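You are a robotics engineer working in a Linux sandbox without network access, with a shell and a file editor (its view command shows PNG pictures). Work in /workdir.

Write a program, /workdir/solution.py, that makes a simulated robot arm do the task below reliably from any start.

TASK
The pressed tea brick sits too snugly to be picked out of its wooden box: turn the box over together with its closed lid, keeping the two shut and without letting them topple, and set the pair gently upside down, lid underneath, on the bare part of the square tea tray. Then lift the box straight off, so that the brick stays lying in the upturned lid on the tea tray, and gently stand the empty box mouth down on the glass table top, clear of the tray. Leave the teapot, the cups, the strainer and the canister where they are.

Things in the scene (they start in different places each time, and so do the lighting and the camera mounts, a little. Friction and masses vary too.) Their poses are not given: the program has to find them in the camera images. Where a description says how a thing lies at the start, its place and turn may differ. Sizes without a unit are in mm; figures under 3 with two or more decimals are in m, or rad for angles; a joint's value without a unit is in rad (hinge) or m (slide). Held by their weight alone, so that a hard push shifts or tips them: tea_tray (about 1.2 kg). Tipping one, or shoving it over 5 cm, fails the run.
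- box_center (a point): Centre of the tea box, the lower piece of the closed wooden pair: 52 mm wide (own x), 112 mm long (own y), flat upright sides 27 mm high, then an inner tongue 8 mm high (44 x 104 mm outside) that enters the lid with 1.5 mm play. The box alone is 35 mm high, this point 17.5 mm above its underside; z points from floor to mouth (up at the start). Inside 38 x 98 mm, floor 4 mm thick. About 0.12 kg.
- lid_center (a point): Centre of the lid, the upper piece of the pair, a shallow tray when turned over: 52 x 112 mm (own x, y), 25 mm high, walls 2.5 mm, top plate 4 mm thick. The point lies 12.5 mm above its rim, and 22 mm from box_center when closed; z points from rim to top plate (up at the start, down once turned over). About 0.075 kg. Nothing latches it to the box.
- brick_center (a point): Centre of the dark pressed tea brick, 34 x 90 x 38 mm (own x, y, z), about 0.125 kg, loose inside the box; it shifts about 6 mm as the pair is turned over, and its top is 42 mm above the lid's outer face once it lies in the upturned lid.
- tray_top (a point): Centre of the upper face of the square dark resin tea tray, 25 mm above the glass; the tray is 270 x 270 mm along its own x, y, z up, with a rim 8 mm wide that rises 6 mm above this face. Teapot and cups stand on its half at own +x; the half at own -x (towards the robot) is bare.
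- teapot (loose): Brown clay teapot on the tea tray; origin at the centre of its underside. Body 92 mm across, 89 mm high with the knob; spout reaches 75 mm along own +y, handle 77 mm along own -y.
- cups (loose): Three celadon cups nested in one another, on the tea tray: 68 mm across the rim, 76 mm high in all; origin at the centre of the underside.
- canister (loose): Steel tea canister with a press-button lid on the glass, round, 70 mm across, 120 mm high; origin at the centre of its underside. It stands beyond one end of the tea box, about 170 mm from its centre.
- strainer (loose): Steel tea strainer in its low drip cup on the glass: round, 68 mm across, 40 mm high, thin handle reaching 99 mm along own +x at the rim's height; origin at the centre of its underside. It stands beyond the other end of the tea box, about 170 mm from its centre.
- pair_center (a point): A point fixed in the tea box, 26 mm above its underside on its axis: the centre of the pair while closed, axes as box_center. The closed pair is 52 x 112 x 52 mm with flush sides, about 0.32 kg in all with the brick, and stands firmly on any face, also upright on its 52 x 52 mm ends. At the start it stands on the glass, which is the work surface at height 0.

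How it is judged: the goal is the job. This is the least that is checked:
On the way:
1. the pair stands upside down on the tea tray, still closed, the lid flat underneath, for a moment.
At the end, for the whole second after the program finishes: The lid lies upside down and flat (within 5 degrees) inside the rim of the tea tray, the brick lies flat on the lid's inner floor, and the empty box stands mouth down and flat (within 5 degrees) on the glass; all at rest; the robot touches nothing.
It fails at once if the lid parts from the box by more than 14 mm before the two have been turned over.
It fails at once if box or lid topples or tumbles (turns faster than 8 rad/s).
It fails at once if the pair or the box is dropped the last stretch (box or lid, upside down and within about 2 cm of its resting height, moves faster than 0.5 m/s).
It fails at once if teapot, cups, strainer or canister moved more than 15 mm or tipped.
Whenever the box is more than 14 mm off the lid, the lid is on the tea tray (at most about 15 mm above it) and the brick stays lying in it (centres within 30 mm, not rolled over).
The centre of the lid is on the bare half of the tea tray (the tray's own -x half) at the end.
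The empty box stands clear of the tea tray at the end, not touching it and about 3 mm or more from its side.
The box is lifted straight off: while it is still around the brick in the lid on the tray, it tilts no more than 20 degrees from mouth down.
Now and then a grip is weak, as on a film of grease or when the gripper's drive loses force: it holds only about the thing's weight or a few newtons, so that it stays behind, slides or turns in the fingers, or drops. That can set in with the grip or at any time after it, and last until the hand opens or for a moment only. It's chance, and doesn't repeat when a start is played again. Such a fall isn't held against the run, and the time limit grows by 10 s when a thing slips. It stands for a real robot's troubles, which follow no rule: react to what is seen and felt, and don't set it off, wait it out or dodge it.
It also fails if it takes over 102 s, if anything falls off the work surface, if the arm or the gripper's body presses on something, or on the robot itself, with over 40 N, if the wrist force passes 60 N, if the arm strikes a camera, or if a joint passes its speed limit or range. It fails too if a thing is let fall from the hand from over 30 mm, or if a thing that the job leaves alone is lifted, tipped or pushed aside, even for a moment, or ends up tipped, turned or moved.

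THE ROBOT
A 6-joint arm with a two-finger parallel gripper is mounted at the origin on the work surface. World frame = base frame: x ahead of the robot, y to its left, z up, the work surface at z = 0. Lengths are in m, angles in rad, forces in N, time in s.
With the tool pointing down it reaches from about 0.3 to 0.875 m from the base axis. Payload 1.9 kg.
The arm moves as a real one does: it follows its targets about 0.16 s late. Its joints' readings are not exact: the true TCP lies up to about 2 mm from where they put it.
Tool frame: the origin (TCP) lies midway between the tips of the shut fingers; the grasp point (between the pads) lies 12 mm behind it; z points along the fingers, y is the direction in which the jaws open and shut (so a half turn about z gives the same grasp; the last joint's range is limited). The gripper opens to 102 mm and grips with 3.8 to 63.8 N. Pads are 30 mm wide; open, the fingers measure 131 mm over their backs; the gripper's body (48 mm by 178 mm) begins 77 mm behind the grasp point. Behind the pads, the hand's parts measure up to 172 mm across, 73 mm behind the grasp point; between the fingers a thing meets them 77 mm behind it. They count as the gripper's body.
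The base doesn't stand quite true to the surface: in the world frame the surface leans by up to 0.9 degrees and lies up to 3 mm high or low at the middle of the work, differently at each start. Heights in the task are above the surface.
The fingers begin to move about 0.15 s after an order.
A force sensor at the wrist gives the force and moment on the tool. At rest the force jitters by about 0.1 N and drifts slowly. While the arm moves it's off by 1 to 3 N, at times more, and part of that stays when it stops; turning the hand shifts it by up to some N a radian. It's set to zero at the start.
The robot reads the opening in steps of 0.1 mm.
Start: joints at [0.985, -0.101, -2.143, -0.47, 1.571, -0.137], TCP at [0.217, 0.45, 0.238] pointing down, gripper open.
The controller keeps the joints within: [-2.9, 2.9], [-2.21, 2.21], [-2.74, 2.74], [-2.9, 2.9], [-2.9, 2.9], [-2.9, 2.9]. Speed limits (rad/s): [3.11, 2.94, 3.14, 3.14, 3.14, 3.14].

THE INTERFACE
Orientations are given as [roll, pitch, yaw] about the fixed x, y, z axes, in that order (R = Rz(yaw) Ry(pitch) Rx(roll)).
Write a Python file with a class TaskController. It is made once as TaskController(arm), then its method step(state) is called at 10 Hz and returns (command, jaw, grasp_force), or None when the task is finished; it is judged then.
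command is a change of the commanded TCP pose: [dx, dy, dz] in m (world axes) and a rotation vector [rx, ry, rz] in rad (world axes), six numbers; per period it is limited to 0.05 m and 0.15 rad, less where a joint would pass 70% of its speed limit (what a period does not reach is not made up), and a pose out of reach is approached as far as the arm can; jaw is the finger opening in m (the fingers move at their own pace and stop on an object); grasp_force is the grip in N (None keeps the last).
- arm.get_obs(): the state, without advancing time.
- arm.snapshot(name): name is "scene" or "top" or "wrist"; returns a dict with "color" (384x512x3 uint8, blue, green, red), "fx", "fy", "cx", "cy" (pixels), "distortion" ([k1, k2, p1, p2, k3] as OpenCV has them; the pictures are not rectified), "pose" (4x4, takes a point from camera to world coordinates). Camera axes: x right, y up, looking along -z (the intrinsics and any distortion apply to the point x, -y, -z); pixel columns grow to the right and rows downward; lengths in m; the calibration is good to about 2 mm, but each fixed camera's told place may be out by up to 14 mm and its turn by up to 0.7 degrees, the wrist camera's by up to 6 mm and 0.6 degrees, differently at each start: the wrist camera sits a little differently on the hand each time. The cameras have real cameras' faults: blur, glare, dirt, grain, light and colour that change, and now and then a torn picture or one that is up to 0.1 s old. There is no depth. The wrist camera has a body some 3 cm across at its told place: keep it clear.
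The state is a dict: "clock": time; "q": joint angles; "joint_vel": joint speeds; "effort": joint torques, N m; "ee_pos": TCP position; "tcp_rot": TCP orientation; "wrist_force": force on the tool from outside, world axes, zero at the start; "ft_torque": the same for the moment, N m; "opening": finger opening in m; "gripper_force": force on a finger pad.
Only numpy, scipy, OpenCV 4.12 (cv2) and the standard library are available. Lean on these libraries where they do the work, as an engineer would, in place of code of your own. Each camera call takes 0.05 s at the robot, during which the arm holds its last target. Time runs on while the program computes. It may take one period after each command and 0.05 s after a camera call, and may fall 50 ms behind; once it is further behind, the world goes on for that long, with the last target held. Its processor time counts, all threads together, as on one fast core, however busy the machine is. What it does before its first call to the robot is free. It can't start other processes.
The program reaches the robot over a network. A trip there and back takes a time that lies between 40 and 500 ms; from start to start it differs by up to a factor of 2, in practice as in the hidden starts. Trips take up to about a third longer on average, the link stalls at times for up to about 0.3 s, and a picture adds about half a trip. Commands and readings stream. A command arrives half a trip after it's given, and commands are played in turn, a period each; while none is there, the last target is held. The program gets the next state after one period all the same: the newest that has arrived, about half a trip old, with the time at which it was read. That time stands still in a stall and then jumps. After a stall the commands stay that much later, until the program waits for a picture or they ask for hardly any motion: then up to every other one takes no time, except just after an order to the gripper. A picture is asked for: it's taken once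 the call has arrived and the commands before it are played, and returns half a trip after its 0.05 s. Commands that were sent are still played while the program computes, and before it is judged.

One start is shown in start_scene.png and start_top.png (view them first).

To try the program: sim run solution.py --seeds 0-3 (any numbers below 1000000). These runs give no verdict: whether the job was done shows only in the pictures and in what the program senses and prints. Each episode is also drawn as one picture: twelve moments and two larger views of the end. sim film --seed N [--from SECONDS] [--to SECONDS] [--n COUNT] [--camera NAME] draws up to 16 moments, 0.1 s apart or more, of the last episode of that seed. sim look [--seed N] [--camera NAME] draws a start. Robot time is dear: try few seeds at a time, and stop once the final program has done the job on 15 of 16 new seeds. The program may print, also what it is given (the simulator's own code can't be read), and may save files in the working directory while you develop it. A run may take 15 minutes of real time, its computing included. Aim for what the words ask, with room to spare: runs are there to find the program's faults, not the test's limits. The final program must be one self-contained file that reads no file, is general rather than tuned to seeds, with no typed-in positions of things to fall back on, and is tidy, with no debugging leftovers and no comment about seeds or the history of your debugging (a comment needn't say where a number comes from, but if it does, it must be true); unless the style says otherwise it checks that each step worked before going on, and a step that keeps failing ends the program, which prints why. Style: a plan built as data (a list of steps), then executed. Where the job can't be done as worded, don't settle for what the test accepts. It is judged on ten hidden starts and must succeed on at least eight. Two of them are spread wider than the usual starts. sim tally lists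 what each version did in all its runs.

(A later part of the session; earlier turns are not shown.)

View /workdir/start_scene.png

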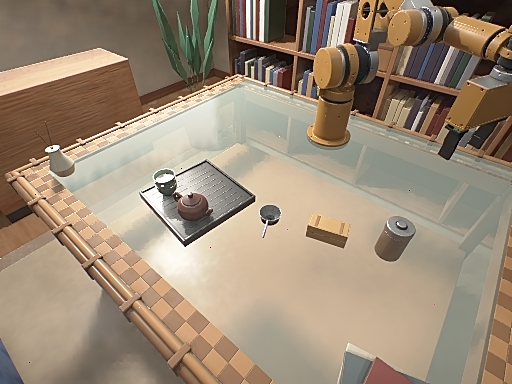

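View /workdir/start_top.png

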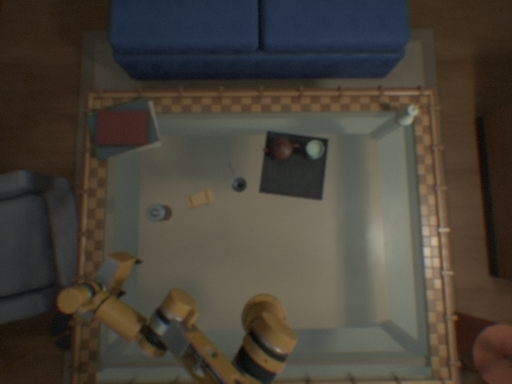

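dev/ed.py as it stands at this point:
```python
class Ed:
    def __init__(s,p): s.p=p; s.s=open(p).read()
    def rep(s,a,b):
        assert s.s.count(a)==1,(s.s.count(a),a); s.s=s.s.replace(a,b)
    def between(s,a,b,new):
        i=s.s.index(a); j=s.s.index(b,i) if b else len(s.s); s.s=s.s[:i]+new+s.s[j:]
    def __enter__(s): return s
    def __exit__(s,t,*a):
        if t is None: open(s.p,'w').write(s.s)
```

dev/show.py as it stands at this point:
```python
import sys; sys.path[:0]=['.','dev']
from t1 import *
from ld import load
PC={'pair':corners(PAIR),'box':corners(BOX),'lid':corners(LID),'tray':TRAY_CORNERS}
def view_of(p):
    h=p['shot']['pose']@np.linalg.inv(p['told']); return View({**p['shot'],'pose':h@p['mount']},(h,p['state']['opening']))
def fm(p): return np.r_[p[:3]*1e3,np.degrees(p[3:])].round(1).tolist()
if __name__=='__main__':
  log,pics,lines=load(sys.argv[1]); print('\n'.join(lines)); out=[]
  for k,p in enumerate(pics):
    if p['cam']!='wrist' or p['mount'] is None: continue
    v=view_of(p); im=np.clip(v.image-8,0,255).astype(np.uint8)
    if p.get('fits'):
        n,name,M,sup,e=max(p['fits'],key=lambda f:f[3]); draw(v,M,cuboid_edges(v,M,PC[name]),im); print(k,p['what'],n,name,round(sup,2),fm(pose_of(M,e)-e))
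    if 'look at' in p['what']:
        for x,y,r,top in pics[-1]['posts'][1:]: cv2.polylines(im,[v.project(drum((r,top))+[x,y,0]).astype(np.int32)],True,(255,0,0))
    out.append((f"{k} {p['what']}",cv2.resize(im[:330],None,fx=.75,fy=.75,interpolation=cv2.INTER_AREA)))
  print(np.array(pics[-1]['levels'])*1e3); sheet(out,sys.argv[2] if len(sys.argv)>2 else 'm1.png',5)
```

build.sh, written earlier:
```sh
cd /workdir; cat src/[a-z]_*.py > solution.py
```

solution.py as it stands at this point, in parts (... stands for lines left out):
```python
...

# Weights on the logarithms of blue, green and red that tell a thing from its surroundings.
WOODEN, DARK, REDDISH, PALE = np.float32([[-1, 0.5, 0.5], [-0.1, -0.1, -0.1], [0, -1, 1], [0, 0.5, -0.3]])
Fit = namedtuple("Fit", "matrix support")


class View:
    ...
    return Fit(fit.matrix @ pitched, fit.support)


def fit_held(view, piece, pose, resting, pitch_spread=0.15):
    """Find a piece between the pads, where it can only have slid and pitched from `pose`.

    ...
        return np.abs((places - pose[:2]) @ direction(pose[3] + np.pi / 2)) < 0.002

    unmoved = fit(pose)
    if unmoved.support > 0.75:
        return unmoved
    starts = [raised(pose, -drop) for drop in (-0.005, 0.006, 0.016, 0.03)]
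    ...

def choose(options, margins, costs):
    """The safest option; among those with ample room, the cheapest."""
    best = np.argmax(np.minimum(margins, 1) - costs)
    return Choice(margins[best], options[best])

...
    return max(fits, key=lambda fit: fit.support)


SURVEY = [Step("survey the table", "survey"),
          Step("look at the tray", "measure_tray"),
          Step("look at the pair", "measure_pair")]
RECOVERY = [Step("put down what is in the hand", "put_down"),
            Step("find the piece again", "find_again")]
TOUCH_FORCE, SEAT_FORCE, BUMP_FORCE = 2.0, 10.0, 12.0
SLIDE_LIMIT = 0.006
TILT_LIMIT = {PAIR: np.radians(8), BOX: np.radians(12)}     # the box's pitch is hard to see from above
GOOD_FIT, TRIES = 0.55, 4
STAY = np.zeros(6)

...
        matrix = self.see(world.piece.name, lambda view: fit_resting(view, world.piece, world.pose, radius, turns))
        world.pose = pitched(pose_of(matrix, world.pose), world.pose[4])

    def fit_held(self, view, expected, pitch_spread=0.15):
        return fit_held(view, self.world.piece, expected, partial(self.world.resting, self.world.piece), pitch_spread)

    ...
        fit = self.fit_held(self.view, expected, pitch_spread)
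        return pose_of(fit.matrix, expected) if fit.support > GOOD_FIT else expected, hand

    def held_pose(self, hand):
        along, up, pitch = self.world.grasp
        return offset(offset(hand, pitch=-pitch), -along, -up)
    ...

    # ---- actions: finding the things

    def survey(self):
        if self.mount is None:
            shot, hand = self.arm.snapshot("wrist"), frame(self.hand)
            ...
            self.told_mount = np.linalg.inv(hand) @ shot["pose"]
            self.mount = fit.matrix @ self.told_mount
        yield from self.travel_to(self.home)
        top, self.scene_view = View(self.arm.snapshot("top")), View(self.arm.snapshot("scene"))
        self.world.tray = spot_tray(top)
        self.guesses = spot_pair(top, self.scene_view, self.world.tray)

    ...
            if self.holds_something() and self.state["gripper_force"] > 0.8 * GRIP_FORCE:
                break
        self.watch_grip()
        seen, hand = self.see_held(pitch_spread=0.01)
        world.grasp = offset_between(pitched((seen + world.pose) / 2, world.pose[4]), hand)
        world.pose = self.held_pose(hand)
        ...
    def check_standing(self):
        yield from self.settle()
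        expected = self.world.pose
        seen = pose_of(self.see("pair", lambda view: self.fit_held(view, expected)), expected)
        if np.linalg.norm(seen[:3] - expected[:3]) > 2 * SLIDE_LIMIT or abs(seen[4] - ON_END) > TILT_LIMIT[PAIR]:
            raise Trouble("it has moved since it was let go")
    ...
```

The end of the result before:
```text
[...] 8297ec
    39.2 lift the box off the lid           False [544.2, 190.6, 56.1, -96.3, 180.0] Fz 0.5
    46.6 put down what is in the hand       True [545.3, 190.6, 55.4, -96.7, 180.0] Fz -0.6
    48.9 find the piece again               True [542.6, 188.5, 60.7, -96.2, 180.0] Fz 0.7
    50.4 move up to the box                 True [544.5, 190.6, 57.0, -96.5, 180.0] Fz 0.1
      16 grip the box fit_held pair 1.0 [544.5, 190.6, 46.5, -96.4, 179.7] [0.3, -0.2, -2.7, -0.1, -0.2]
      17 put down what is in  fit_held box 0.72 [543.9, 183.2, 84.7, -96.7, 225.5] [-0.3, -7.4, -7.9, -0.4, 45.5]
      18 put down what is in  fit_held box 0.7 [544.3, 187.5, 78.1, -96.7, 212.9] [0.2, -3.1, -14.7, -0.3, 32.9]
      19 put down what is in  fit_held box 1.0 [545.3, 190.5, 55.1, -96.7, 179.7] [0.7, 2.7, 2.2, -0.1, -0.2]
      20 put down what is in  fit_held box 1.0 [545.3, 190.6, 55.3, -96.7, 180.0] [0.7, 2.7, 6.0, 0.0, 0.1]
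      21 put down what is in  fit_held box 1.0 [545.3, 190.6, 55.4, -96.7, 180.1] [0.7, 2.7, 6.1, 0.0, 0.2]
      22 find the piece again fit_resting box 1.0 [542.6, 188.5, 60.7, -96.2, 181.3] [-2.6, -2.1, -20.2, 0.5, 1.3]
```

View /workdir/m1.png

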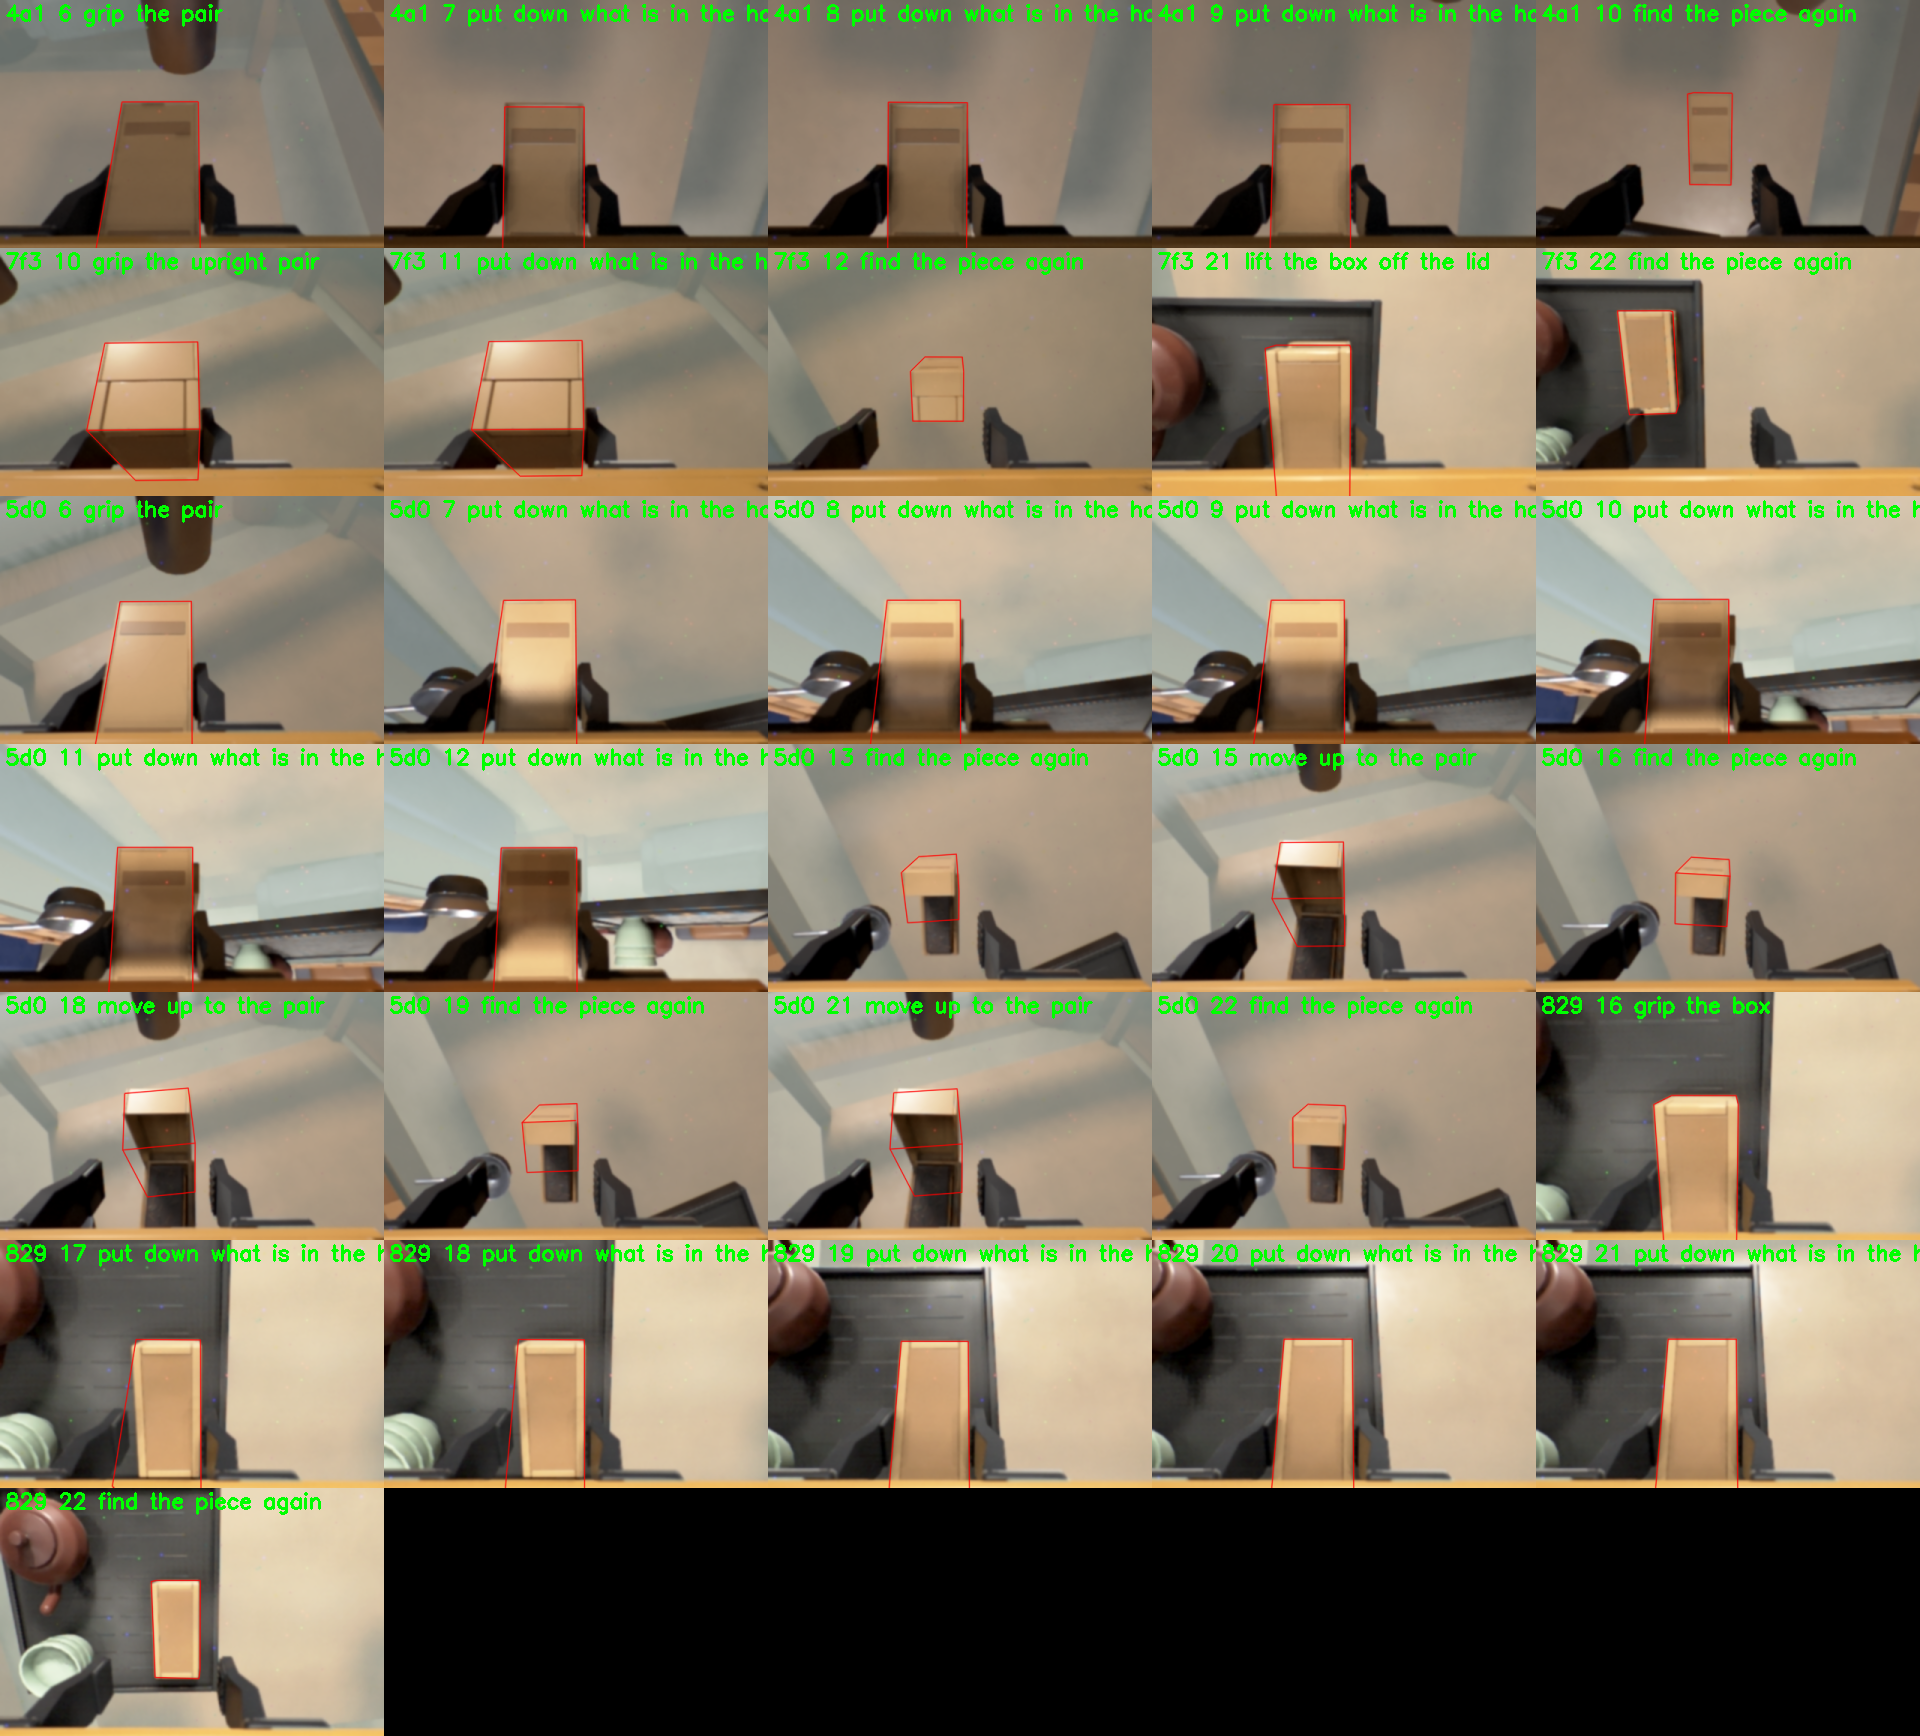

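```bash
cd /workdir; python3 - <<'E'
import sys; sys.path.insert(0,'dev')
from ed import Ed
with Ed('src/b_vision.py') as e:
    e.rep("resting, pitch_spread=0.15):","resting, pitch_spread):")
with Ed('src/c_plan.py') as e:
    e.rep('''SURVEY = [Step("survey the table", "survey"),''','''SURVEY = [Step("calibrate the wrist camera", "calibrate"),
          Step("survey the table", "survey"),''')
    e.rep('''    best = np.argmax(np.minimum(margins, 1) - costs)''','''    if not len(options):
        raise Hopeless("there is no free place within reach")
    best = np.argmax(np.minimum(margins, 1) - costs)''')
with Ed('src/d_exec.py') as e:
    e.between("    def survey(self)","        top, self.scene_view",'''    def calibrate(self):
        yield from self.travel_to(self.home)
        shot, hand = self.arm.snapshot("wrist"), hand_matrix(self.state)
        fit = calibrate_wrist(View(shot, (hand, FULL_OPENING)))
        if fit.support < CLOSE_FIT:
            self.home = self.home - [0.06, 0, 0, 0, 0]          # for another background on the next try
            raise Trouble("the fingers do not show clearly")
        self.told_mount = np.linalg.inv(hand) @ shot["pose"]
        self.mount = fit.matrix @ self.told_mount

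    def survey(self):
        yield from self.settle()
''')
    e.between("    def fit_held(self","    def held_pose",'''    def find_in_hand(self, view, expected, pitch_known=False):
        piece = self.world.piece
        spread = 0.01 if pitch_known else PITCH_SPREAD[piece]
        return fit_held(view, piece, expected, partial(self.world.resting, piece), spread)

    def see_held(self, pitch_known=False):
        """The held piece's pose, and the hand's."""
        hand = pose_of(self.look().hand[0], self.hand)
        expected = self.held_pose(hand)
        fit = self.find_in_hand(self.view, expected, pitch_known)
        return pose_of(fit.matrix, expected) if fit.support > GOOD_FIT else expected, hand

''')
    e.rep("self.fit_held(view, expected)","self.find_in_hand(view, expected)")
    e.rep("see_held(pitch_spread=0.01)","see_held(pitch_known=True)")
    e.rep("GOOD_FIT, TRIES = 0.55, 4","PITCH_SPREAD = {PAIR: 0.15, BOX: 0.06}\nTRIES = 4")
with Ed('src/b_vision.py') as e:
    e.rep('Fit = namedtuple("Fit", "matrix support")','Fit = namedtuple("Fit", "matrix support")\nGOOD_FIT, CLOSE_FIT = 0.55, 0.75        # supports: believable, and beyond doubt')
    e.rep("unmoved.support > 0.75","unmoved.support > CLOSE_FIT")
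E
sh dev/build.sh; cat > dev/t10.py <<'E'
import sys; sys.path[:0]=['.','dev']
from show import *
for tag in sys.argv[1:]:
  log,pics,lines=load(tag); sc=View([p for p in pics if p['cam']=='scene'][-1]['shot']); p=[p for p in pics if p['what']=='look at the pair'][-1]; v=view_of(p); pair=pitched(pose_of(p['fits'][-1][2],p['pose']),0)
  canister = drum((CANISTER.radius, 0), (CANISTER.radius, CANISTER.height - 0.006)); strainer = drum((0.75 * STRAINER.radius, 0), (STRAINER.radius, STRAINER.height))
  ends = [offset(pair, along=side * NEIGHBOUR_DISTANCE, up=-PAIR.height / 2) for side in (1, -1)]; r=[]
  for view in (sc,v):
    f=view.features(0*DARK); r.append([[search(view,f,s,e,.04)[0] for s,e in zip((canister,strainer),o)] for o in (ends,ends[::-1])])
  r=np.array(r); c,s=spot_neighbours([sc,v],pair); print(tag,r.ravel(),'diff',(r[:,0]-r[:,1]).sum(1), np.array([transform(np.linalg.inv(frame(pair)),x[None,:3])[0,:2] for x in (c,s)]).ravel().round(3)*1e3)
E
python3 dev/t10.py old1 7027d8 4a119d 7f3abe 0701e9 d3897b 980aaf e64256 998a20 5d02f2 8297ec; cat solution.py
```

```text
old1 [0.21 0.52 0.51 0.57 0.26 0.51 0.71 0.69] diff [-0.34 -0.64] [-172.    8.  163.    0.]
7027d8 [0.1  0.42 0.59 0.45 0.22 0.49 0.65 0.59] diff [-0.51 -0.54] [-174.    3.  175.   -5.]
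4a119d [0.49 0.43 0.18 0.45 0.6  0.61 0.38 0.48] diff [0.29 0.34] [ 169.  -11. -168.   -5.]
7f3abe [0.2  0.41 0.56 0.45 0.25 0.43 0.59 0.65] diff [-0.4  -0.57] [-166.    9.  174.    3.]
0701e9 [0.44 0.44 0.09 0.43 0.63 0.6  0.37 0.5 ] diff [0.36 0.37] [ 172.   -9. -173.   -6.]
d3897b [0.11 0.51 0.54 0.44 0.21 0.42 0.52 0.47] diff [-0.35 -0.36] [-169.  -12.  163.   -8.]
980aaf [0.6  0.6  0.21 0.54 0.64 0.6  0.23 0.5 ] diff [0.45 0.52] [ 181.    0. -160.   -3.]
e64256 [0.53 0.47 0.12 0.46 0.6  0.67 0.25 0.46] diff [0.42 0.56] [ 169.    2. -166.   -1.]
998a20 [0.19 0.54 0.61 0.47 0.21 0.46 0.56 0.56] diff [-0.35 -0.45] [-169.    7.  164.   -8.]
5d02f2 [0.18 0.48 0.54 0.5  0.28 0.48 0.63 0.74] diff [-0.38 -0.6 ] [-162.   10.  164.  -12.]
8297ec [0.19 0.48 0.65 0.44 0.25 0.44 0.7  0.56] diff [-0.42 -0.56] [-169.   -9.  169.   -7.]
"""Turn the closed tea box over onto the tea tray, then lift the box off the brick.

The pair is turned over in two quarter turns about the jaws' axis, with a regrip while it stands on
its end. It is kept a few millimetres above whatever lies below, and it crosses the tray's rim
standing on end, so that box and lid stay together if a grip fails.

make_plan() builds the list of steps from the state of the world and TaskController executes it.
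When a step's check fails, the piece is put down and looked at, and a new plan is made.

A pose is (x, y, z, heading, pitch): a turn by heading about the vertical, then by pitch about the
own y axis. A piece has x along its length and z towards the lid, so its pitch is 0 at the start, 90
degrees on end and 180 degrees turned over. The hand has its origin at the grasp point, x towards
the wrist camera, y along the jaws' travel and z towards the wrist.
"""
from collections import Counter, deque, namedtuple
from contextlib import suppress
from dataclasses import dataclass, field, replace
from functools import cached_property, partial
from itertools import product

import cv2
import numpy as np
from scipy.ndimage import map_coordinates, uniform_filter1d
from scipy.optimize import least_squares
from scipy.spatial.transform import Rotation

cv2.setNumThreads(1)

# ---------------------------------------------------------------------------------------- things

LID_UP, ON_END, LID_DOWN = 0.0, np.pi / 2, np.pi
WIDTH = 0.052
Piece = namedtuple("Piece", "name length height tongue weight")
PAIR = Piece("pair", 0.112, 0.052, 0.0, 3.1)
BOX = Piece("box", 0.112, 0.035, 0.008, 1.2)
LID = Piece("lid", 0.112, 0.025, 0.0, 0.7)
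BRICK_TOP = 0.042                       # above the tray, when it lies in the lid
TRAY_HALF, TRAY_FACE, RIM_WIDTH, RIM_HEIGHT = 0.135, 0.025, 0.008, 0.006
TRAY_HEIGHT = TRAY_FACE + RIM_HEIGHT
NEIGHBOUR_DISTANCE = 0.170              # of canister and strainer from the pair
Round = namedtuple("Round", "radius height")
CANISTER, STRAINER = Round(0.035, 0.120), Round(0.034, 0.040)
TEAPOT, CUPS = Round(0.046, 0.089), Round(0.034, 0.076)
STRAINER_HANDLE, TEAPOT_SPOUT = 0.099, 0.077

# ----------------------------------------------------------------------------------------- robot

PERIOD = 0.1
SHOULDER_HEIGHT, SIDE_OFFSET, UPPER_ARM, FOREARM, WRIST_LINK = 0.287, 0.0683, 0.3561, 0.3591, 0.2112
HAND_LENGTH = 0.228                     # from the grasp point to the last two joints' crossing
SENSOR_LEVER = 0.2                      # from the grasp point to the force sensor
JOINT_LIMITS = np.array([2.9, 2.21, 2.74, 2.9, 2.9, 2.9])
FINGERTIP, PAD_HALF, PALM, PALM_HALF, FULL_OPENING = 0.012, 0.015, 0.073, 0.024, 0.102
HAND_TO_TOOL = np.array([[1, 0, 0, 0], [0, -1, 0, 0], [0, 0, -1, -FINGERTIP], [0, 0, 0, 1.0]])
HAND_BALLS = np.array(                  # x, y, z, radius: fingers, body, wrist and camera
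    [(x, y, z, 0.006) for x, y, z in product((-0.01, 0.01), (-0.046, 0.046), (-0.006, 0.02, 0.05))]
    + [(x, y, z, 0.008) for x, y, z in product((-0.018, 0.018), np.linspace(-0.083, 0.083, 7), (0.079, 0.11, 0.15))]
    + [(0, 0, z, 0.05) for z in (0.19, 0.24, 0.28)]
    + [(0.074, -0.022, 0.158, 0.022)])


class Trouble(Exception):
    """A step's check failed; another try may work."""


class Hopeless(Exception):
    """The job cannot be carried on."""


# -------------------------------------------------------------------------------------- geometry

def wrap(angle, about=0.0):
    """The same direction within half a turn of `about`."""
    return (angle - about + np.pi) % (2 * np.pi) + about - np.pi


def aligned(heading, near, ways=2):
    """Of the evenly spaced headings at which a thing looks the same, the one closest to `near`."""
    return near + wrap(ways * (heading - near)) / ways


def direction(heading):
    return np.stack([np.cos(heading), np.sin(heading)], -1)


def azimuth(pose):
    return np.arctan2(pose[..., 1], pose[..., 0])


def rigid(rotation, position):
    matrix = np.zeros(np.shape(position)[:-1] + (4, 4))
    matrix[..., :3, :3], matrix[..., :3, 3], matrix[..., 3, 3] = rotation, position, 1
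    return matrix


def frame(pose):
    """The 4x4 matrix of each pose."""
    pose = np.asarray(pose, float)
    ch, sh, cp, sp = np.cos(pose[..., 3]), np.sin(pose[..., 3]), np.cos(pose[..., 4]), np.sin(pose[..., 4])
    rows = np.stack([ch * cp, -sh, ch * sp, sh * cp, ch, sh * sp, -sp, 0 * sp, cp], -1)
    return rigid(rows.reshape(pose.shape[:-1] + (3, 3)), pose[..., :3])


def pose_of(matrix, near):
    """The pose of a matrix without its roll, with angles near those of the pose `near`."""
    heading = np.arctan2(-matrix[0, 1], matrix[1, 1])
    pitch = np.arctan2(-matrix[2, 0], matrix[2, 2])
    return np.r_[matrix[:3, 3], wrap(heading, near[3]), wrap(pitch, near[4])]


def transform(matrix, points):
    return points @ np.swapaxes(matrix[..., :3, :3], -1, -2) + matrix[..., None, :3, 3]


def offset(pose, along=0.0, up=0.0, pitch=0.0):
    """Each pose shifted along its own x and z and pitched."""
    moved = np.array(pose, float)
    moved[..., :3] = transform(frame(pose), np.array([[along, 0, up]]))[..., 0, :]
    moved[..., 4] += pitch
    return moved


def offset_between(pose, other):
    """The arguments of offset() that lead from `pose` to `other`."""
    along, _, up = transform(np.linalg.inv(frame(pose)), other[None, :3])[0]
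    return along, up, other[4] - pose[4]


def raised(pose, height):
    return pose + [0, 0, height, 0, 0]


def half_extent(piece, pitch):
    """Half the length and half the height of a pitched piece, measured level and upright."""
    cos, sin = np.abs(np.cos(pitch)), np.abs(np.sin(pitch))
    return (piece.length * cos + piece.height * sin) / 2, (piece.length * sin + piece.height * cos) / 2


def rectangle_gaps(piece, pose, centre, half):
    """How far a piece's footprint is outside, and how far inside, the rectangle at pose `centre`."""
    shift, turn = pose[..., :2] - centre[:2], pose[..., 3] - centre[3]
    distance = np.abs(shift @ direction(centre[3] + np.array([0, np.pi / 2])).T)
    slant = np.abs(direction(turn))
    extent = half_extent(piece, pose[..., 4])[0][..., None] * slant + WIDTH / 2 * slant[..., ::-1]
    return (distance - extent - half).max(-1), (half - distance - extent).min(-1)


def solve_arm(hand):
    """Joint angles for each hand pose, and the places of the two ends of the wrist link."""
    axes = frame(hand)
    wrist = hand[..., :3] + HAND_LENGTH * axes[..., :3, 2]
    reach = np.sqrt(np.maximum((wrist[..., :2] ** 2).sum(-1) - SIDE_OFFSET ** 2, 1e-6))
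    q1 = azimuth(wrist) - np.arctan2(SIDE_OFFSET, reach)
    turn, pitch = hand[..., 3] - q1, hand[..., 4]
    q5 = np.arccos(np.sin(turn) * np.sin(pitch))
    slope = np.arctan2(np.cos(pitch), -np.cos(turn) * np.sin(pitch))
    q6 = -wrap(np.arctan2(np.sin(turn) * np.cos(pitch), np.cos(turn)), turn)
    out, up = reach - WRIST_LINK * np.sin(slope), wrist[..., 2] - WRIST_LINK * np.cos(slope) - SHOULDER_HEIGHT
    bend = np.arccos(np.clip((out ** 2 + up ** 2 - UPPER_ARM ** 2 - FOREARM ** 2) / (2 * UPPER_ARM * FOREARM), -1, 1))
    q2 = np.arctan2(out, up) - np.arctan2(FOREARM * np.sin(bend), UPPER_ARM + FOREARM * np.cos(bend))
    link = WRIST_LINK * np.stack([np.cos(q1) * np.sin(slope), np.sin(q1) * np.sin(slope), np.cos(slope)], -1)
    return np.stack([q1, q2, -bend, slope - q2 - bend, q5, q6], -1), wrist, wrist - link


# ---------------------------------------------------------------------------------------- vision

# Weights on the logarithms of blue, green and red that tell a thing from its surroundings.
WOODEN, DARK, REDDISH, PALE = np.float32([[-1, 0.5, 0.5], [-0.1, -0.1, -0.1], [0, -1, 1], [0, 0.5, -0.3]])
Fit = namedtuple("Fit", "matrix support")
GOOD_FIT, CLOSE_FIT = 0.55, 0.75        # supports: believable, and beyond doubt


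class View:
    """A rectified picture and the camera that took it. `hand` is (matrix, opening) for the wrist's."""

    def __init__(self, shot, hand=None):
        self.intrinsics = np.array([[shot["fx"], 0, shot["cx"]], [0, shot["fy"], shot["cy"]], [0, 0, 1]])
        self.camera = shot["pose"] @ np.diag([1.0, -1, -1, 1])
        self.eye = self.camera[:3, 3]
        self.projection = self.intrinsics @ np.linalg.inv(self.camera)[:3]
        self.hand = hand
        image = cv2.undistort(cv2.medianBlur(shot["color"], 3), self.intrinsics, np.asarray(shot["distortion"]))
        self.image = cv2.GaussianBlur(image.astype(np.float32), (0, 0), 0.7) + 8

    def project(self, points):
        scaled = points @ self.projection[:, :3].T + self.projection[:, 3]
        return scaled[..., :2] / scaled[..., 2:]

    def sample(self, pixels):
        return cv2.remap(self.image, pixels.astype(np.float32), None, cv2.INTER_LINEAR, borderMode=cv2.BORDER_REPLICATE)

    def shows(self, points):
        """Which points are within the picture and not behind the hand."""
        pixels = self.project(points)
        seen = ((pixels > 4) & (pixels < np.array(self.image.shape[1::-1]) - 5)).all(-1)
        if self.hand is not None:
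            matrix, opening = self.hand
            local = transform(np.linalg.inv(matrix), np.vstack([self.eye, points]))
            eye, rays = local[0], local[1:] - local[0]
            seen &= eye[0] + rays[:, 0] * (PALM - eye[2]) / rays[:, 2] > PALM_HALF
            for side, depth in product((-1, 1), (0.004, 0.015)):
                share = (side * (opening / 2 + depth) - eye[1]) / rays[:, 1]
                x, _, z = (eye + share[:, None] * rays).T
                seen &= ~((share > 0) & (share < 1) & (x < PAD_HALF + 0.003) & (z > -FINGERTIP - 0.005))
        return seen

    def uncovered(self):
        """A mask of the pixels that the hand does not cover."""
        height, width = self.image.shape[:2]
        pixels = np.stack(np.meshgrid(np.arange(2, width, 4), np.arange(2, height, 4), [1]), -1).reshape(-1, 3)
        points = transform(self.camera, 0.4 * pixels @ np.linalg.inv(self.intrinsics).T)
        return cv2.resize(self.shows(points).reshape(height // 4, -1).astype(np.float32), (width, height))

    def features(self, colour):
        """Per pixel: the edge direction as a doubled angle, whatever its contrast, and the colour above the usual."""
        logarithm = np.log(self.image)
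        dx, dy = (cv2.Sobel(logarithm, -1, *order, scale=1 / 8) for order in ((1, 0), (0, 1)))
        xx, yy, xy = (cv2.transform(a * b, np.ones((1, 3))) for a, b in ((dx, dx), (dy, dy), (dx, dy)))
        strength = xx + yy + 3 * np.median((xx + yy)[::4, ::4]) + 2e-4
        tint, mask = logarithm @ colour, self.uncovered()
        tint -= np.median(tint[::4, ::4][mask[::4, ::4] > 0])
        return cv2.GaussianBlur(cv2.merge([(xx - yy) / strength, 2 * xy / strength, tint]) * mask[..., None], (0, 0), 1.0)

    @cached_property
    def wood(self):
        return self.features(WOODEN)


def corners(piece):
    """The corners of a piece's flat sides in its own frame."""
    return np.array(list(product((-piece.length / 2, piece.length / 2), (-WIDTH / 2, WIDTH / 2),
                                 (-piece.height / 2, piece.height / 2 - piece.tongue))))


TRAY_CORNERS = np.array(list(product((-TRAY_HALF, TRAY_HALF), (-TRAY_HALF, TRAY_HALF), (-TRAY_HEIGHT, 0))))


def drum(*rings):
    """Points of a round body from (radius, height) rings."""
    circle = direction(np.linspace(0, 2 * np.pi, 32, endpoint=False))
    return np.vstack([np.c_[radius * circle, np.full(len(circle), height)] for radius, height in rings])


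def silhouette(pixels, half):
    """A template for View.features() of the convex hull of pixels, which are counted from its middle."""
    hull = (cv2.convexHull(pixels.astype(np.float32)) + half) * 16
    mask = cv2.fillConvexPoly(np.zeros((2 * half + 1,) * 2, np.uint8), hull.astype(np.int32), 255, cv2.LINE_AA, 4) / np.float32(255)
    soft = cv2.GaussianBlur(mask, (0, 0), 1.0)
    dx, dy = cv2.Sobel(soft, -1, 1, 0), cv2.Sobel(soft, -1, 0, 1)
    band = mask - cv2.GaussianBlur(mask, (0, 0), 4.0)
    edge = (dx * dx + dy * dy).sum()
    return cv2.merge([(dx * dx - dy * dy) / edge, 2 * dx * dy / edge, 4 * band / np.abs(band).sum()])


def search(view, features, shape, pose, radius, turns=(0,), allowed=None):
    """Slide a convex shape's silhouette over the picture, within `radius` of `pose` and at `turns` degrees from it.

    Returns the best score and its pose. `allowed` may restrict the places, given as rows of (x, y).
    """
    stride = max(1, int(0.002 * view.intrinsics[0, 0] / np.linalg.norm(pose[:3] - view.eye)))
    coarse = cv2.blur(features, (stride, stride))[::stride, ::stride]
    rows, columns = np.indices(coarse.shape[:2]).reshape(2, -1)
    plane = view.projection @ np.array([[1, 0, 0], [0, 1, 0], [0, 0, pose[2]], [0, 0, 1]])
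    places = cv2.perspectiveTransform(np.c_[columns, rows][None] * float(stride), np.linalg.inv(plane))[0]
    kept = np.flatnonzero(np.hypot(*(places - pose[:2]).T) < radius)
    if allowed is not None and len(kept):
        kept = kept[allowed(places[kept])]
    if not len(kept):
        return -np.inf, pose
    rows, columns, places = rows[kept], columns[kept], places[kept]

    poses = pose + np.outer(np.radians(turns), [0, 0, 0, 1, 0])
    outlines = (view.project(transform(frame(poses), shape)) - view.project(pose[:3])) / stride
    half = int(np.abs(outlines).max()) + 9
    padded = cv2.copyMakeBorder(coarse, *[half] * 4, cv2.BORDER_CONSTANT)
    window = padded[rows.min():rows.max() + 2 * half + 1, columns.min():columns.max() + 2 * half + 1]
    scores = np.array([cv2.matchTemplate(window, silhouette(outline, half), cv2.TM_CCORR) for outline in outlines])
    scores = scores[:, rows - rows.min(), columns - columns.min()]
    turn, place = np.unravel_index(scores.argmax(), scores.shape)
    return scores[turn, place], np.r_[places[place], poses[turn, 2:]]


def cuboid_edges(view, matrix, points):
    """The edges of a cuboid that face the camera: (start, end, a point inside or None for a crease)."""
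< truncated lines 296-1043 >
...cted gap and a little further; returns whether the ground was felt.

        A touch that comes early may be a tilted piece's edge, so then it takes enough force to press that level.
        """
        yield from self.settle()
        start, free = self.hand, self.force()[2]
        descent = np.arange(0, gap + 0.004, TOUCH_SPEED * PERIOD)[1:]
        for sunk in np.r_[descent, [descent[-1]] * 4]:
            yield self.command(raised(start, -sunk))
            if self.state["wrist_force"][2] - free > (TOUCH_FORCE if gap - sunk < 0.004 else SEAT_FORCE):
                lag = self.measured_hand()[2] - self.hand[2]
                yield self.command(raised(self.hand, np.clip(lag - 0.0005, 0, 0.003)))
                return True
        return False

    # ---- senses

    def measured_hand(self):
        return pose_of(hand_matrix(self.state), self.hand)

    def force(self):
        return np.median([reading["wrist_force"] for reading in self.readings][-3:], axis=0)

    def load(self):
        return np.median([load_of(reading) for reading in self.readings][-3:])

    def holds_something(self):
        return abs(self.state["opening"] - WIDTH) < 0.005

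    def watch_grip(self):
        if not self.holds_something():
            raise Trouble("it has left the fingers")
        if self.state["gripper_force"] < GRIP_FORCE / 2:
            raise Trouble("the grip has gone weak")

    def watch_load(self, start):
        """Watch for the piece's weight leaving the hand since the reading `start`."""
        self.watch_grip()
        readings = [reading for reading in self.readings if reading["clock"] >= start["clock"]]
        if len(readings) < 5:
            return
        lifts = [reading["wrist_force"][2] for reading in readings]
        lost = min(lifts[-3:]) - np.median(lifts[:-3]) > 0.7 * PAIR.weight
        if all(lean_of(reading) * lean_of(start) > 0 for reading in readings[-4:]):
            lost |= load_of(start) - max(map(load_of, readings[-4:])) > 0.25 * PAIR.weight
        if lost:
            raise Trouble("its weight has left the hand")

    def look(self):
        """Take a picture with the wrist camera."""
        shot = self.arm.snapshot("wrist")
        hand = shot["pose"] @ np.linalg.inv(self.told_mount)
        self.view = View({**shot, "pose": hand @ self.mount}, (hand, self.state["opening"]))
        return self.view

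    def see(self, what, find):
        """The matrix that `find` fits in a wrist picture; a poor picture is taken again."""
        for _ in range(2):
            fit = find(self.look())
            if fit.support > GOOD_FIT:
                return fit.matrix
        raise Trouble(f"the {what} is not seen where it should be")

    def see_resting(self, radius=0.015, turns=(0,)):
        """Measure the pose of the resting piece."""
        world = self.world
        matrix = self.see(world.piece.name, lambda view: fit_resting(view, world.piece, world.pose, radius, turns))
        world.pose = pitched(pose_of(matrix, world.pose), world.pose[4])

    def find_in_hand(self, view, expected, pitch_known=False):
        piece = self.world.piece
        spread = 0.01 if pitch_known else PITCH_SPREAD[piece]
        return fit_held(view, piece, expected, partial(self.world.resting, piece), spread)

    def see_held(self, pitch_known=False):
        """The held piece's pose, and the hand's."""
        hand = pose_of(self.look().hand[0], self.hand)
        expected = self.held_pose(hand)
        fit = self.find_in_hand(self.view, expected, pitch_known)
        return pose_of(fit.matrix, expected) if fit.support > GOOD_FIT else expected, hand

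    def held_pose(self, hand):
        along, up, pitch = self.world.grasp
        return offset(offset(hand, pitch=-pitch), -along, -up)

    def has_slipped(self):
        """Whether two pictures in a row show the piece moved in the hand; if so, the grasp is brought up to date."""
        world = self.world
        for _ in range(2):
            seen, hand = self.see_held()
            world.pose = self.held_pose(hand)
            turned = abs(seen[4] - world.pose[4]) > TILT_LIMIT[world.piece]
            if not turned and np.linalg.norm(seen[:3] - world.pose[:3]) < SLIDE_LIMIT:
                return False
        world.pose = seen if turned else pitched(seen, world.pose[4])
        world.grasp = offset_between(world.pose, hand)
        return True

    # ---- actions: finding the things

    def calibrate(self):
        yield from self.travel_to(self.home)
        shot, hand = self.arm.snapshot("wrist"), hand_matrix(self.state)
        fit = calibrate_wrist(View(shot, (hand, FULL_OPENING)))
        if fit.support < CLOSE_FIT:
            self.home = self.home - [0.06, 0, 0, 0, 0]          # for another background on the next try
            raise Trouble("the fingers do not show clearly")
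        self.told_mount = np.linalg.inv(hand) @ shot["pose"]
        self.mount = fit.matrix @ self.told_mount

    def survey(self):
        yield from self.settle()
        top, self.scene_view = View(self.arm.snapshot("top")), View(self.arm.snapshot("scene"))
        self.world.tray = spot_tray(top)
        self.guesses = spot_pair(top, self.scene_view, self.world.tray)

    def measure_tray(self):
        world = self.world
        yield from self.hover(world.tray, 0.32, world.tray[3])
        world.tray = pitched(pose_of(self.see("tray", lambda view: fit_tray(view, world.tray)), world.tray), 0)
        world.levels.append((*world.tray[:2], world.tray[2] - TRAY_HEIGHT, 0.002))
        pot, cups = spot_tea_set(self.view, world.tray)
        spout = (TEAPOT_SPOUT - 0.02) * direction(world.tray[3] + np.pi / 2)
        world.posts += [(*cups[:2], CUPS.radius, TRAY_FACE + CUPS.height),
                        (*pot[:2], TEAPOT.radius, TRAY_FACE + 0.6 * TEAPOT.height),
                        (*pot[:2], 0.75 * TEAPOT.radius, TRAY_FACE + TEAPOT.height),
                        *[(*(pot[:2] + side * spout), 0.025, TRAY_FACE + 0.8 * TEAPOT.height) for side in (1, -1)]]

    def measure_pair(self):
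        world = self.world
        for guess in self.guesses:
            world.pose = guess
            yield from self.hover(guess, 0.25, aligned(guess[3] + np.pi / 2, azimuth(guess)))
            with suppress(Trouble):
                self.see_resting(0.05, (-6, 0, 6))
                break
        else:
            raise Trouble("it is at none of the places that looked like it")
        world.note_rest(0.004)
        canister, strainer = spot_neighbours([self.scene_view, self.view], world.pose)
        handle = spot_handle(self.view, strainer)
        world.posts += [(*canister[:2], *CANISTER), (*strainer[:2], *STRAINER),
                        (*(strainer[:2] + (STRAINER_HANDLE - 0.025) * handle), 0.025, STRAINER.height)]

    # ---- actions: handling

    def approach(self, heading, grasp):
        world = self.world
        world.pose[3] = aligned(world.pose[3], heading)
        self.jaw = GRIP_OPENING
        yield from self.travel_to(offset(offset(world.pose, *grasp), up=STANDOFF))
        self.see_resting()

    def reach(self, grasp):
        yield from self.follow([offset(self.world.pose, *grasp)], NEAR)
        yield from self.settle()

    def grip(self):
        world = self.world
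        self.tare = self.load()
        world.grasp = offset_between(world.pose, self.hand)
        for spare in (0.012, 0.007, 0.004, 0.002, 0, -0.002):       # the pads meet the piece slowly
            self.jaw = WIDTH + spare
            yield STAY
        self.jaw = WIDTH - 0.02
        for _ in range(12):
            yield STAY
            if self.holds_something() and self.state["gripper_force"] > 0.8 * GRIP_FORCE:
                break
        self.watch_grip()
        seen, hand = self.see_held(pitch_known=True)
        world.grasp = offset_between(pitched((seen + world.pose) / 2, world.pose[4]), hand)
        world.pose = self.held_pose(hand)
        if abs(world.pose[2] - world.resting(world.piece, world.pose)[2]) < 0.008:
            world.note_rest(0.0015)

    def lift(self):
        """Straight up: the pair just off the ground, the box until it clears what it stood on."""
        world = self.world
        clear = world.carried(BOX, world.pose)[2] - world.pose[2] if world.piece is BOX else 0
        yield from self.follow([raised(self.hand, max(clear, CLEARANCE))], GENTLE, self.watch_grip)
        yield from self.settle()
        self.watch_grip()
        load = self.load() - self.tare
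        if abs(load - world.piece.weight) > (0.25 if lean_of(self.state) else 0.5) * PAIR.weight:
            raise Trouble(f"the hand bears {load:.1f} N instead of {world.piece.weight} N")
        if world.piece is BOX and self.has_slipped():
            raise Trouble("it has slid in the fingers")

    def lift_off(self):
        """From here on the box alone is the piece."""
        world = self.world
        hand = offset(world.pose, *world.grasp)
        world.piece, world.lid, world.pose = BOX, lid_of(world.pose), box_of(world.pose)
        world.grasp = offset_between(world.pose, hand)
        yield from self.lift()

    def carry(self, goal):
        """Carry the piece to just above `goal`, with a look at it there and before it crosses onto the tray."""
        world = self.world
        poses = world.best_route(self.held_pose(self.hand), goal)
        outside = world.tray_gaps(world.piece, poses)[0] > STEP_UP[0]
        for leg in np.split(poses, np.flatnonzero(outside[:-1] & ~outside[1:]) + 1):
            yield from self.follow(offset(leg, *world.grasp), LADEN, partial(self.watch_load, self.state))
            yield from self.settle()
            self.watch_grip()
            if self.has_slipped():
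                raise Trouble("it has slid in the fingers")

    def set_down(self):
        """Lower the piece until it rests, and level it for as long as it is tilted."""
        world = self.world
        for _ in range(TRIES):
            level = world.resting(world.piece, pitched(world.pose, rest_pitch(world.pose[4])))
            if abs(world.pose[4] - level[4]) > TILT_LIMIT[PAIR] / 2:
                poses = raised(world.resting(world.piece, np.linspace(world.pose, level, 10)), CLEARANCE / 2)
                yield from self.follow(offset(poses, *world.grasp), GENTLE)
            gap = self.held_pose(self.hand)[2] - level[2]
            if gap > 1.5 * CLEARANCE:
                yield from self.follow([raised(self.hand, CLEARANCE - gap)], GENTLE)
            touched = yield from self.lower(np.clip(gap, 0, 1.5 * CLEARANCE))
            yield from self.settle()
            if not self.holds_something():
                raise Trouble("it has left the fingers")
            slipped = self.has_slipped()
            if (touched or slipped) and abs(world.pose[4] - level[4]) < TILT_LIMIT[world.piece]:
                world.pose = pitched(world.pose, level[4])
                if abs(world.pose[2] - level[2]) < CLEARANCE:
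                    world.note_rest(0.0015)
                if touched or world.pose[2] - level[2] < CLEARANCE / 2:
                    return
        raise Trouble("it does not come to rest flat")

    def release(self):
        self.jaw, self.world.grasp = GRIP_OPENING, None
        for _ in range(20):
            yield STAY
            if self.state["opening"] > GRIP_OPENING - 0.006:
                return
        raise Trouble("the fingers did not open")

    # ---- actions: checks

    def check_standing(self):
        yield from self.settle()
        expected = self.world.pose
        seen = pose_of(self.see("pair", lambda view: self.find_in_hand(view, expected)), expected)
        if np.linalg.norm(seen[:3] - expected[:3]) > 2 * SLIDE_LIMIT or abs(seen[4] - ON_END) > TILT_LIMIT[PAIR]:
            raise Trouble("it has moved since it was let go")

    def check_turned(self):
        if shows_stripes(self.view, self.world.pose) or not on_bare_half(self.world, self.world.pose):
            raise Trouble("it does not lie lid down on the bare half of the tray")
        yield STAY

    def check_box(self):
        yield from self.hover(self.world.pose, 0.15, self.hand[3])
        self.see_resting()
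        if not box_is_placed(self.world):
            raise Trouble("it does not stand clear of the tray")
        if shows_hollow(self.view, self.world.pose):
            raise Hopeless("the box seems to have fallen mouth up, and the program cannot turn the empty box")

    def check_lid(self):
        world = self.world
        yield from self.hover(world.lid, 0.17, world.lid[3])
        with suppress(Trouble):
            lid = pose_of(self.see("lid", lambda view: fit_resting(view, LID, world.lid, 0.03, (-8, 0, 8))), world.lid)
            if on_bare_half(world, lid) and shows_brick(self.view, lid):
                return
        raise Hopeless("the brick is not seen in the lid on the bare half of the tray")

    # ---- actions: recovery

    def put_down(self):
        """If the piece is still between the pads, bring it to rest at the nearest place and let go."""
        for _ in range(2):
            try:
                yield from self.bring_to_rest()
                break
            except Trouble as reason:
                print(f"{self.state['clock']:.1f} s: while putting it down, {reason}")
        yield from self.release()

    def bring_to_rest(self):
        world = self.world
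        yield from self.settle()
        if world.grasp is None:
            return
        world.pose = self.held_pose(self.hand)
        if not self.holds_something():
            return
        self.has_slipped()
        refuge = world.resting(world.piece, choose_refuge(world))
        if travel(world.pose, refuge) > 0.001:
            poses = world.best_route(world.pose, refuge)
            yield from self.follow(offset(poses, *world.grasp), LADEN)
            world.pose = poses[-1]
        if world.pose[2] - refuge[2] > 0.0025 or abs(world.pose[4] - refuge[4]) > TILT_LIMIT[PAIR] / 2:
            yield from self.set_down()

    def find_again(self):
        """Look from above for the piece, however it has come to rest."""
        world = self.world
        last = world.pose
        yield from self.follow([raised(self.hand, max(0.12 - self.hand[2], 0))], NEAR)
        yield from self.hover(last, 0.2, self.hand[3])
        pose = pose_of(self.see(world.piece.name, lambda view: find_fallen(view, world)), last)
        if world.piece is BOX:
            tilt = wrap(pose[4] - LID_DOWN)
            pose[4] = LID_DOWN + tilt * (abs(tilt) > TILT_LIMIT[PAIR])
        elif abs(np.sin(pose[4])) > 0.5:
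            pose[3:] = aligned(pose[3], last[3], ways=4), ON_END
        else:
            pose[4] = LID_UP if shows_stripes(self.view, pose) else LID_DOWN
        if max(world.tray_gaps(world.piece, pose)) > 0.005 and world.lid_gap(pose) > 0.005:
            pose = world.resting(world.piece, pitched(pose, rest_pitch(pose[4])))
        world.pose = pose
```

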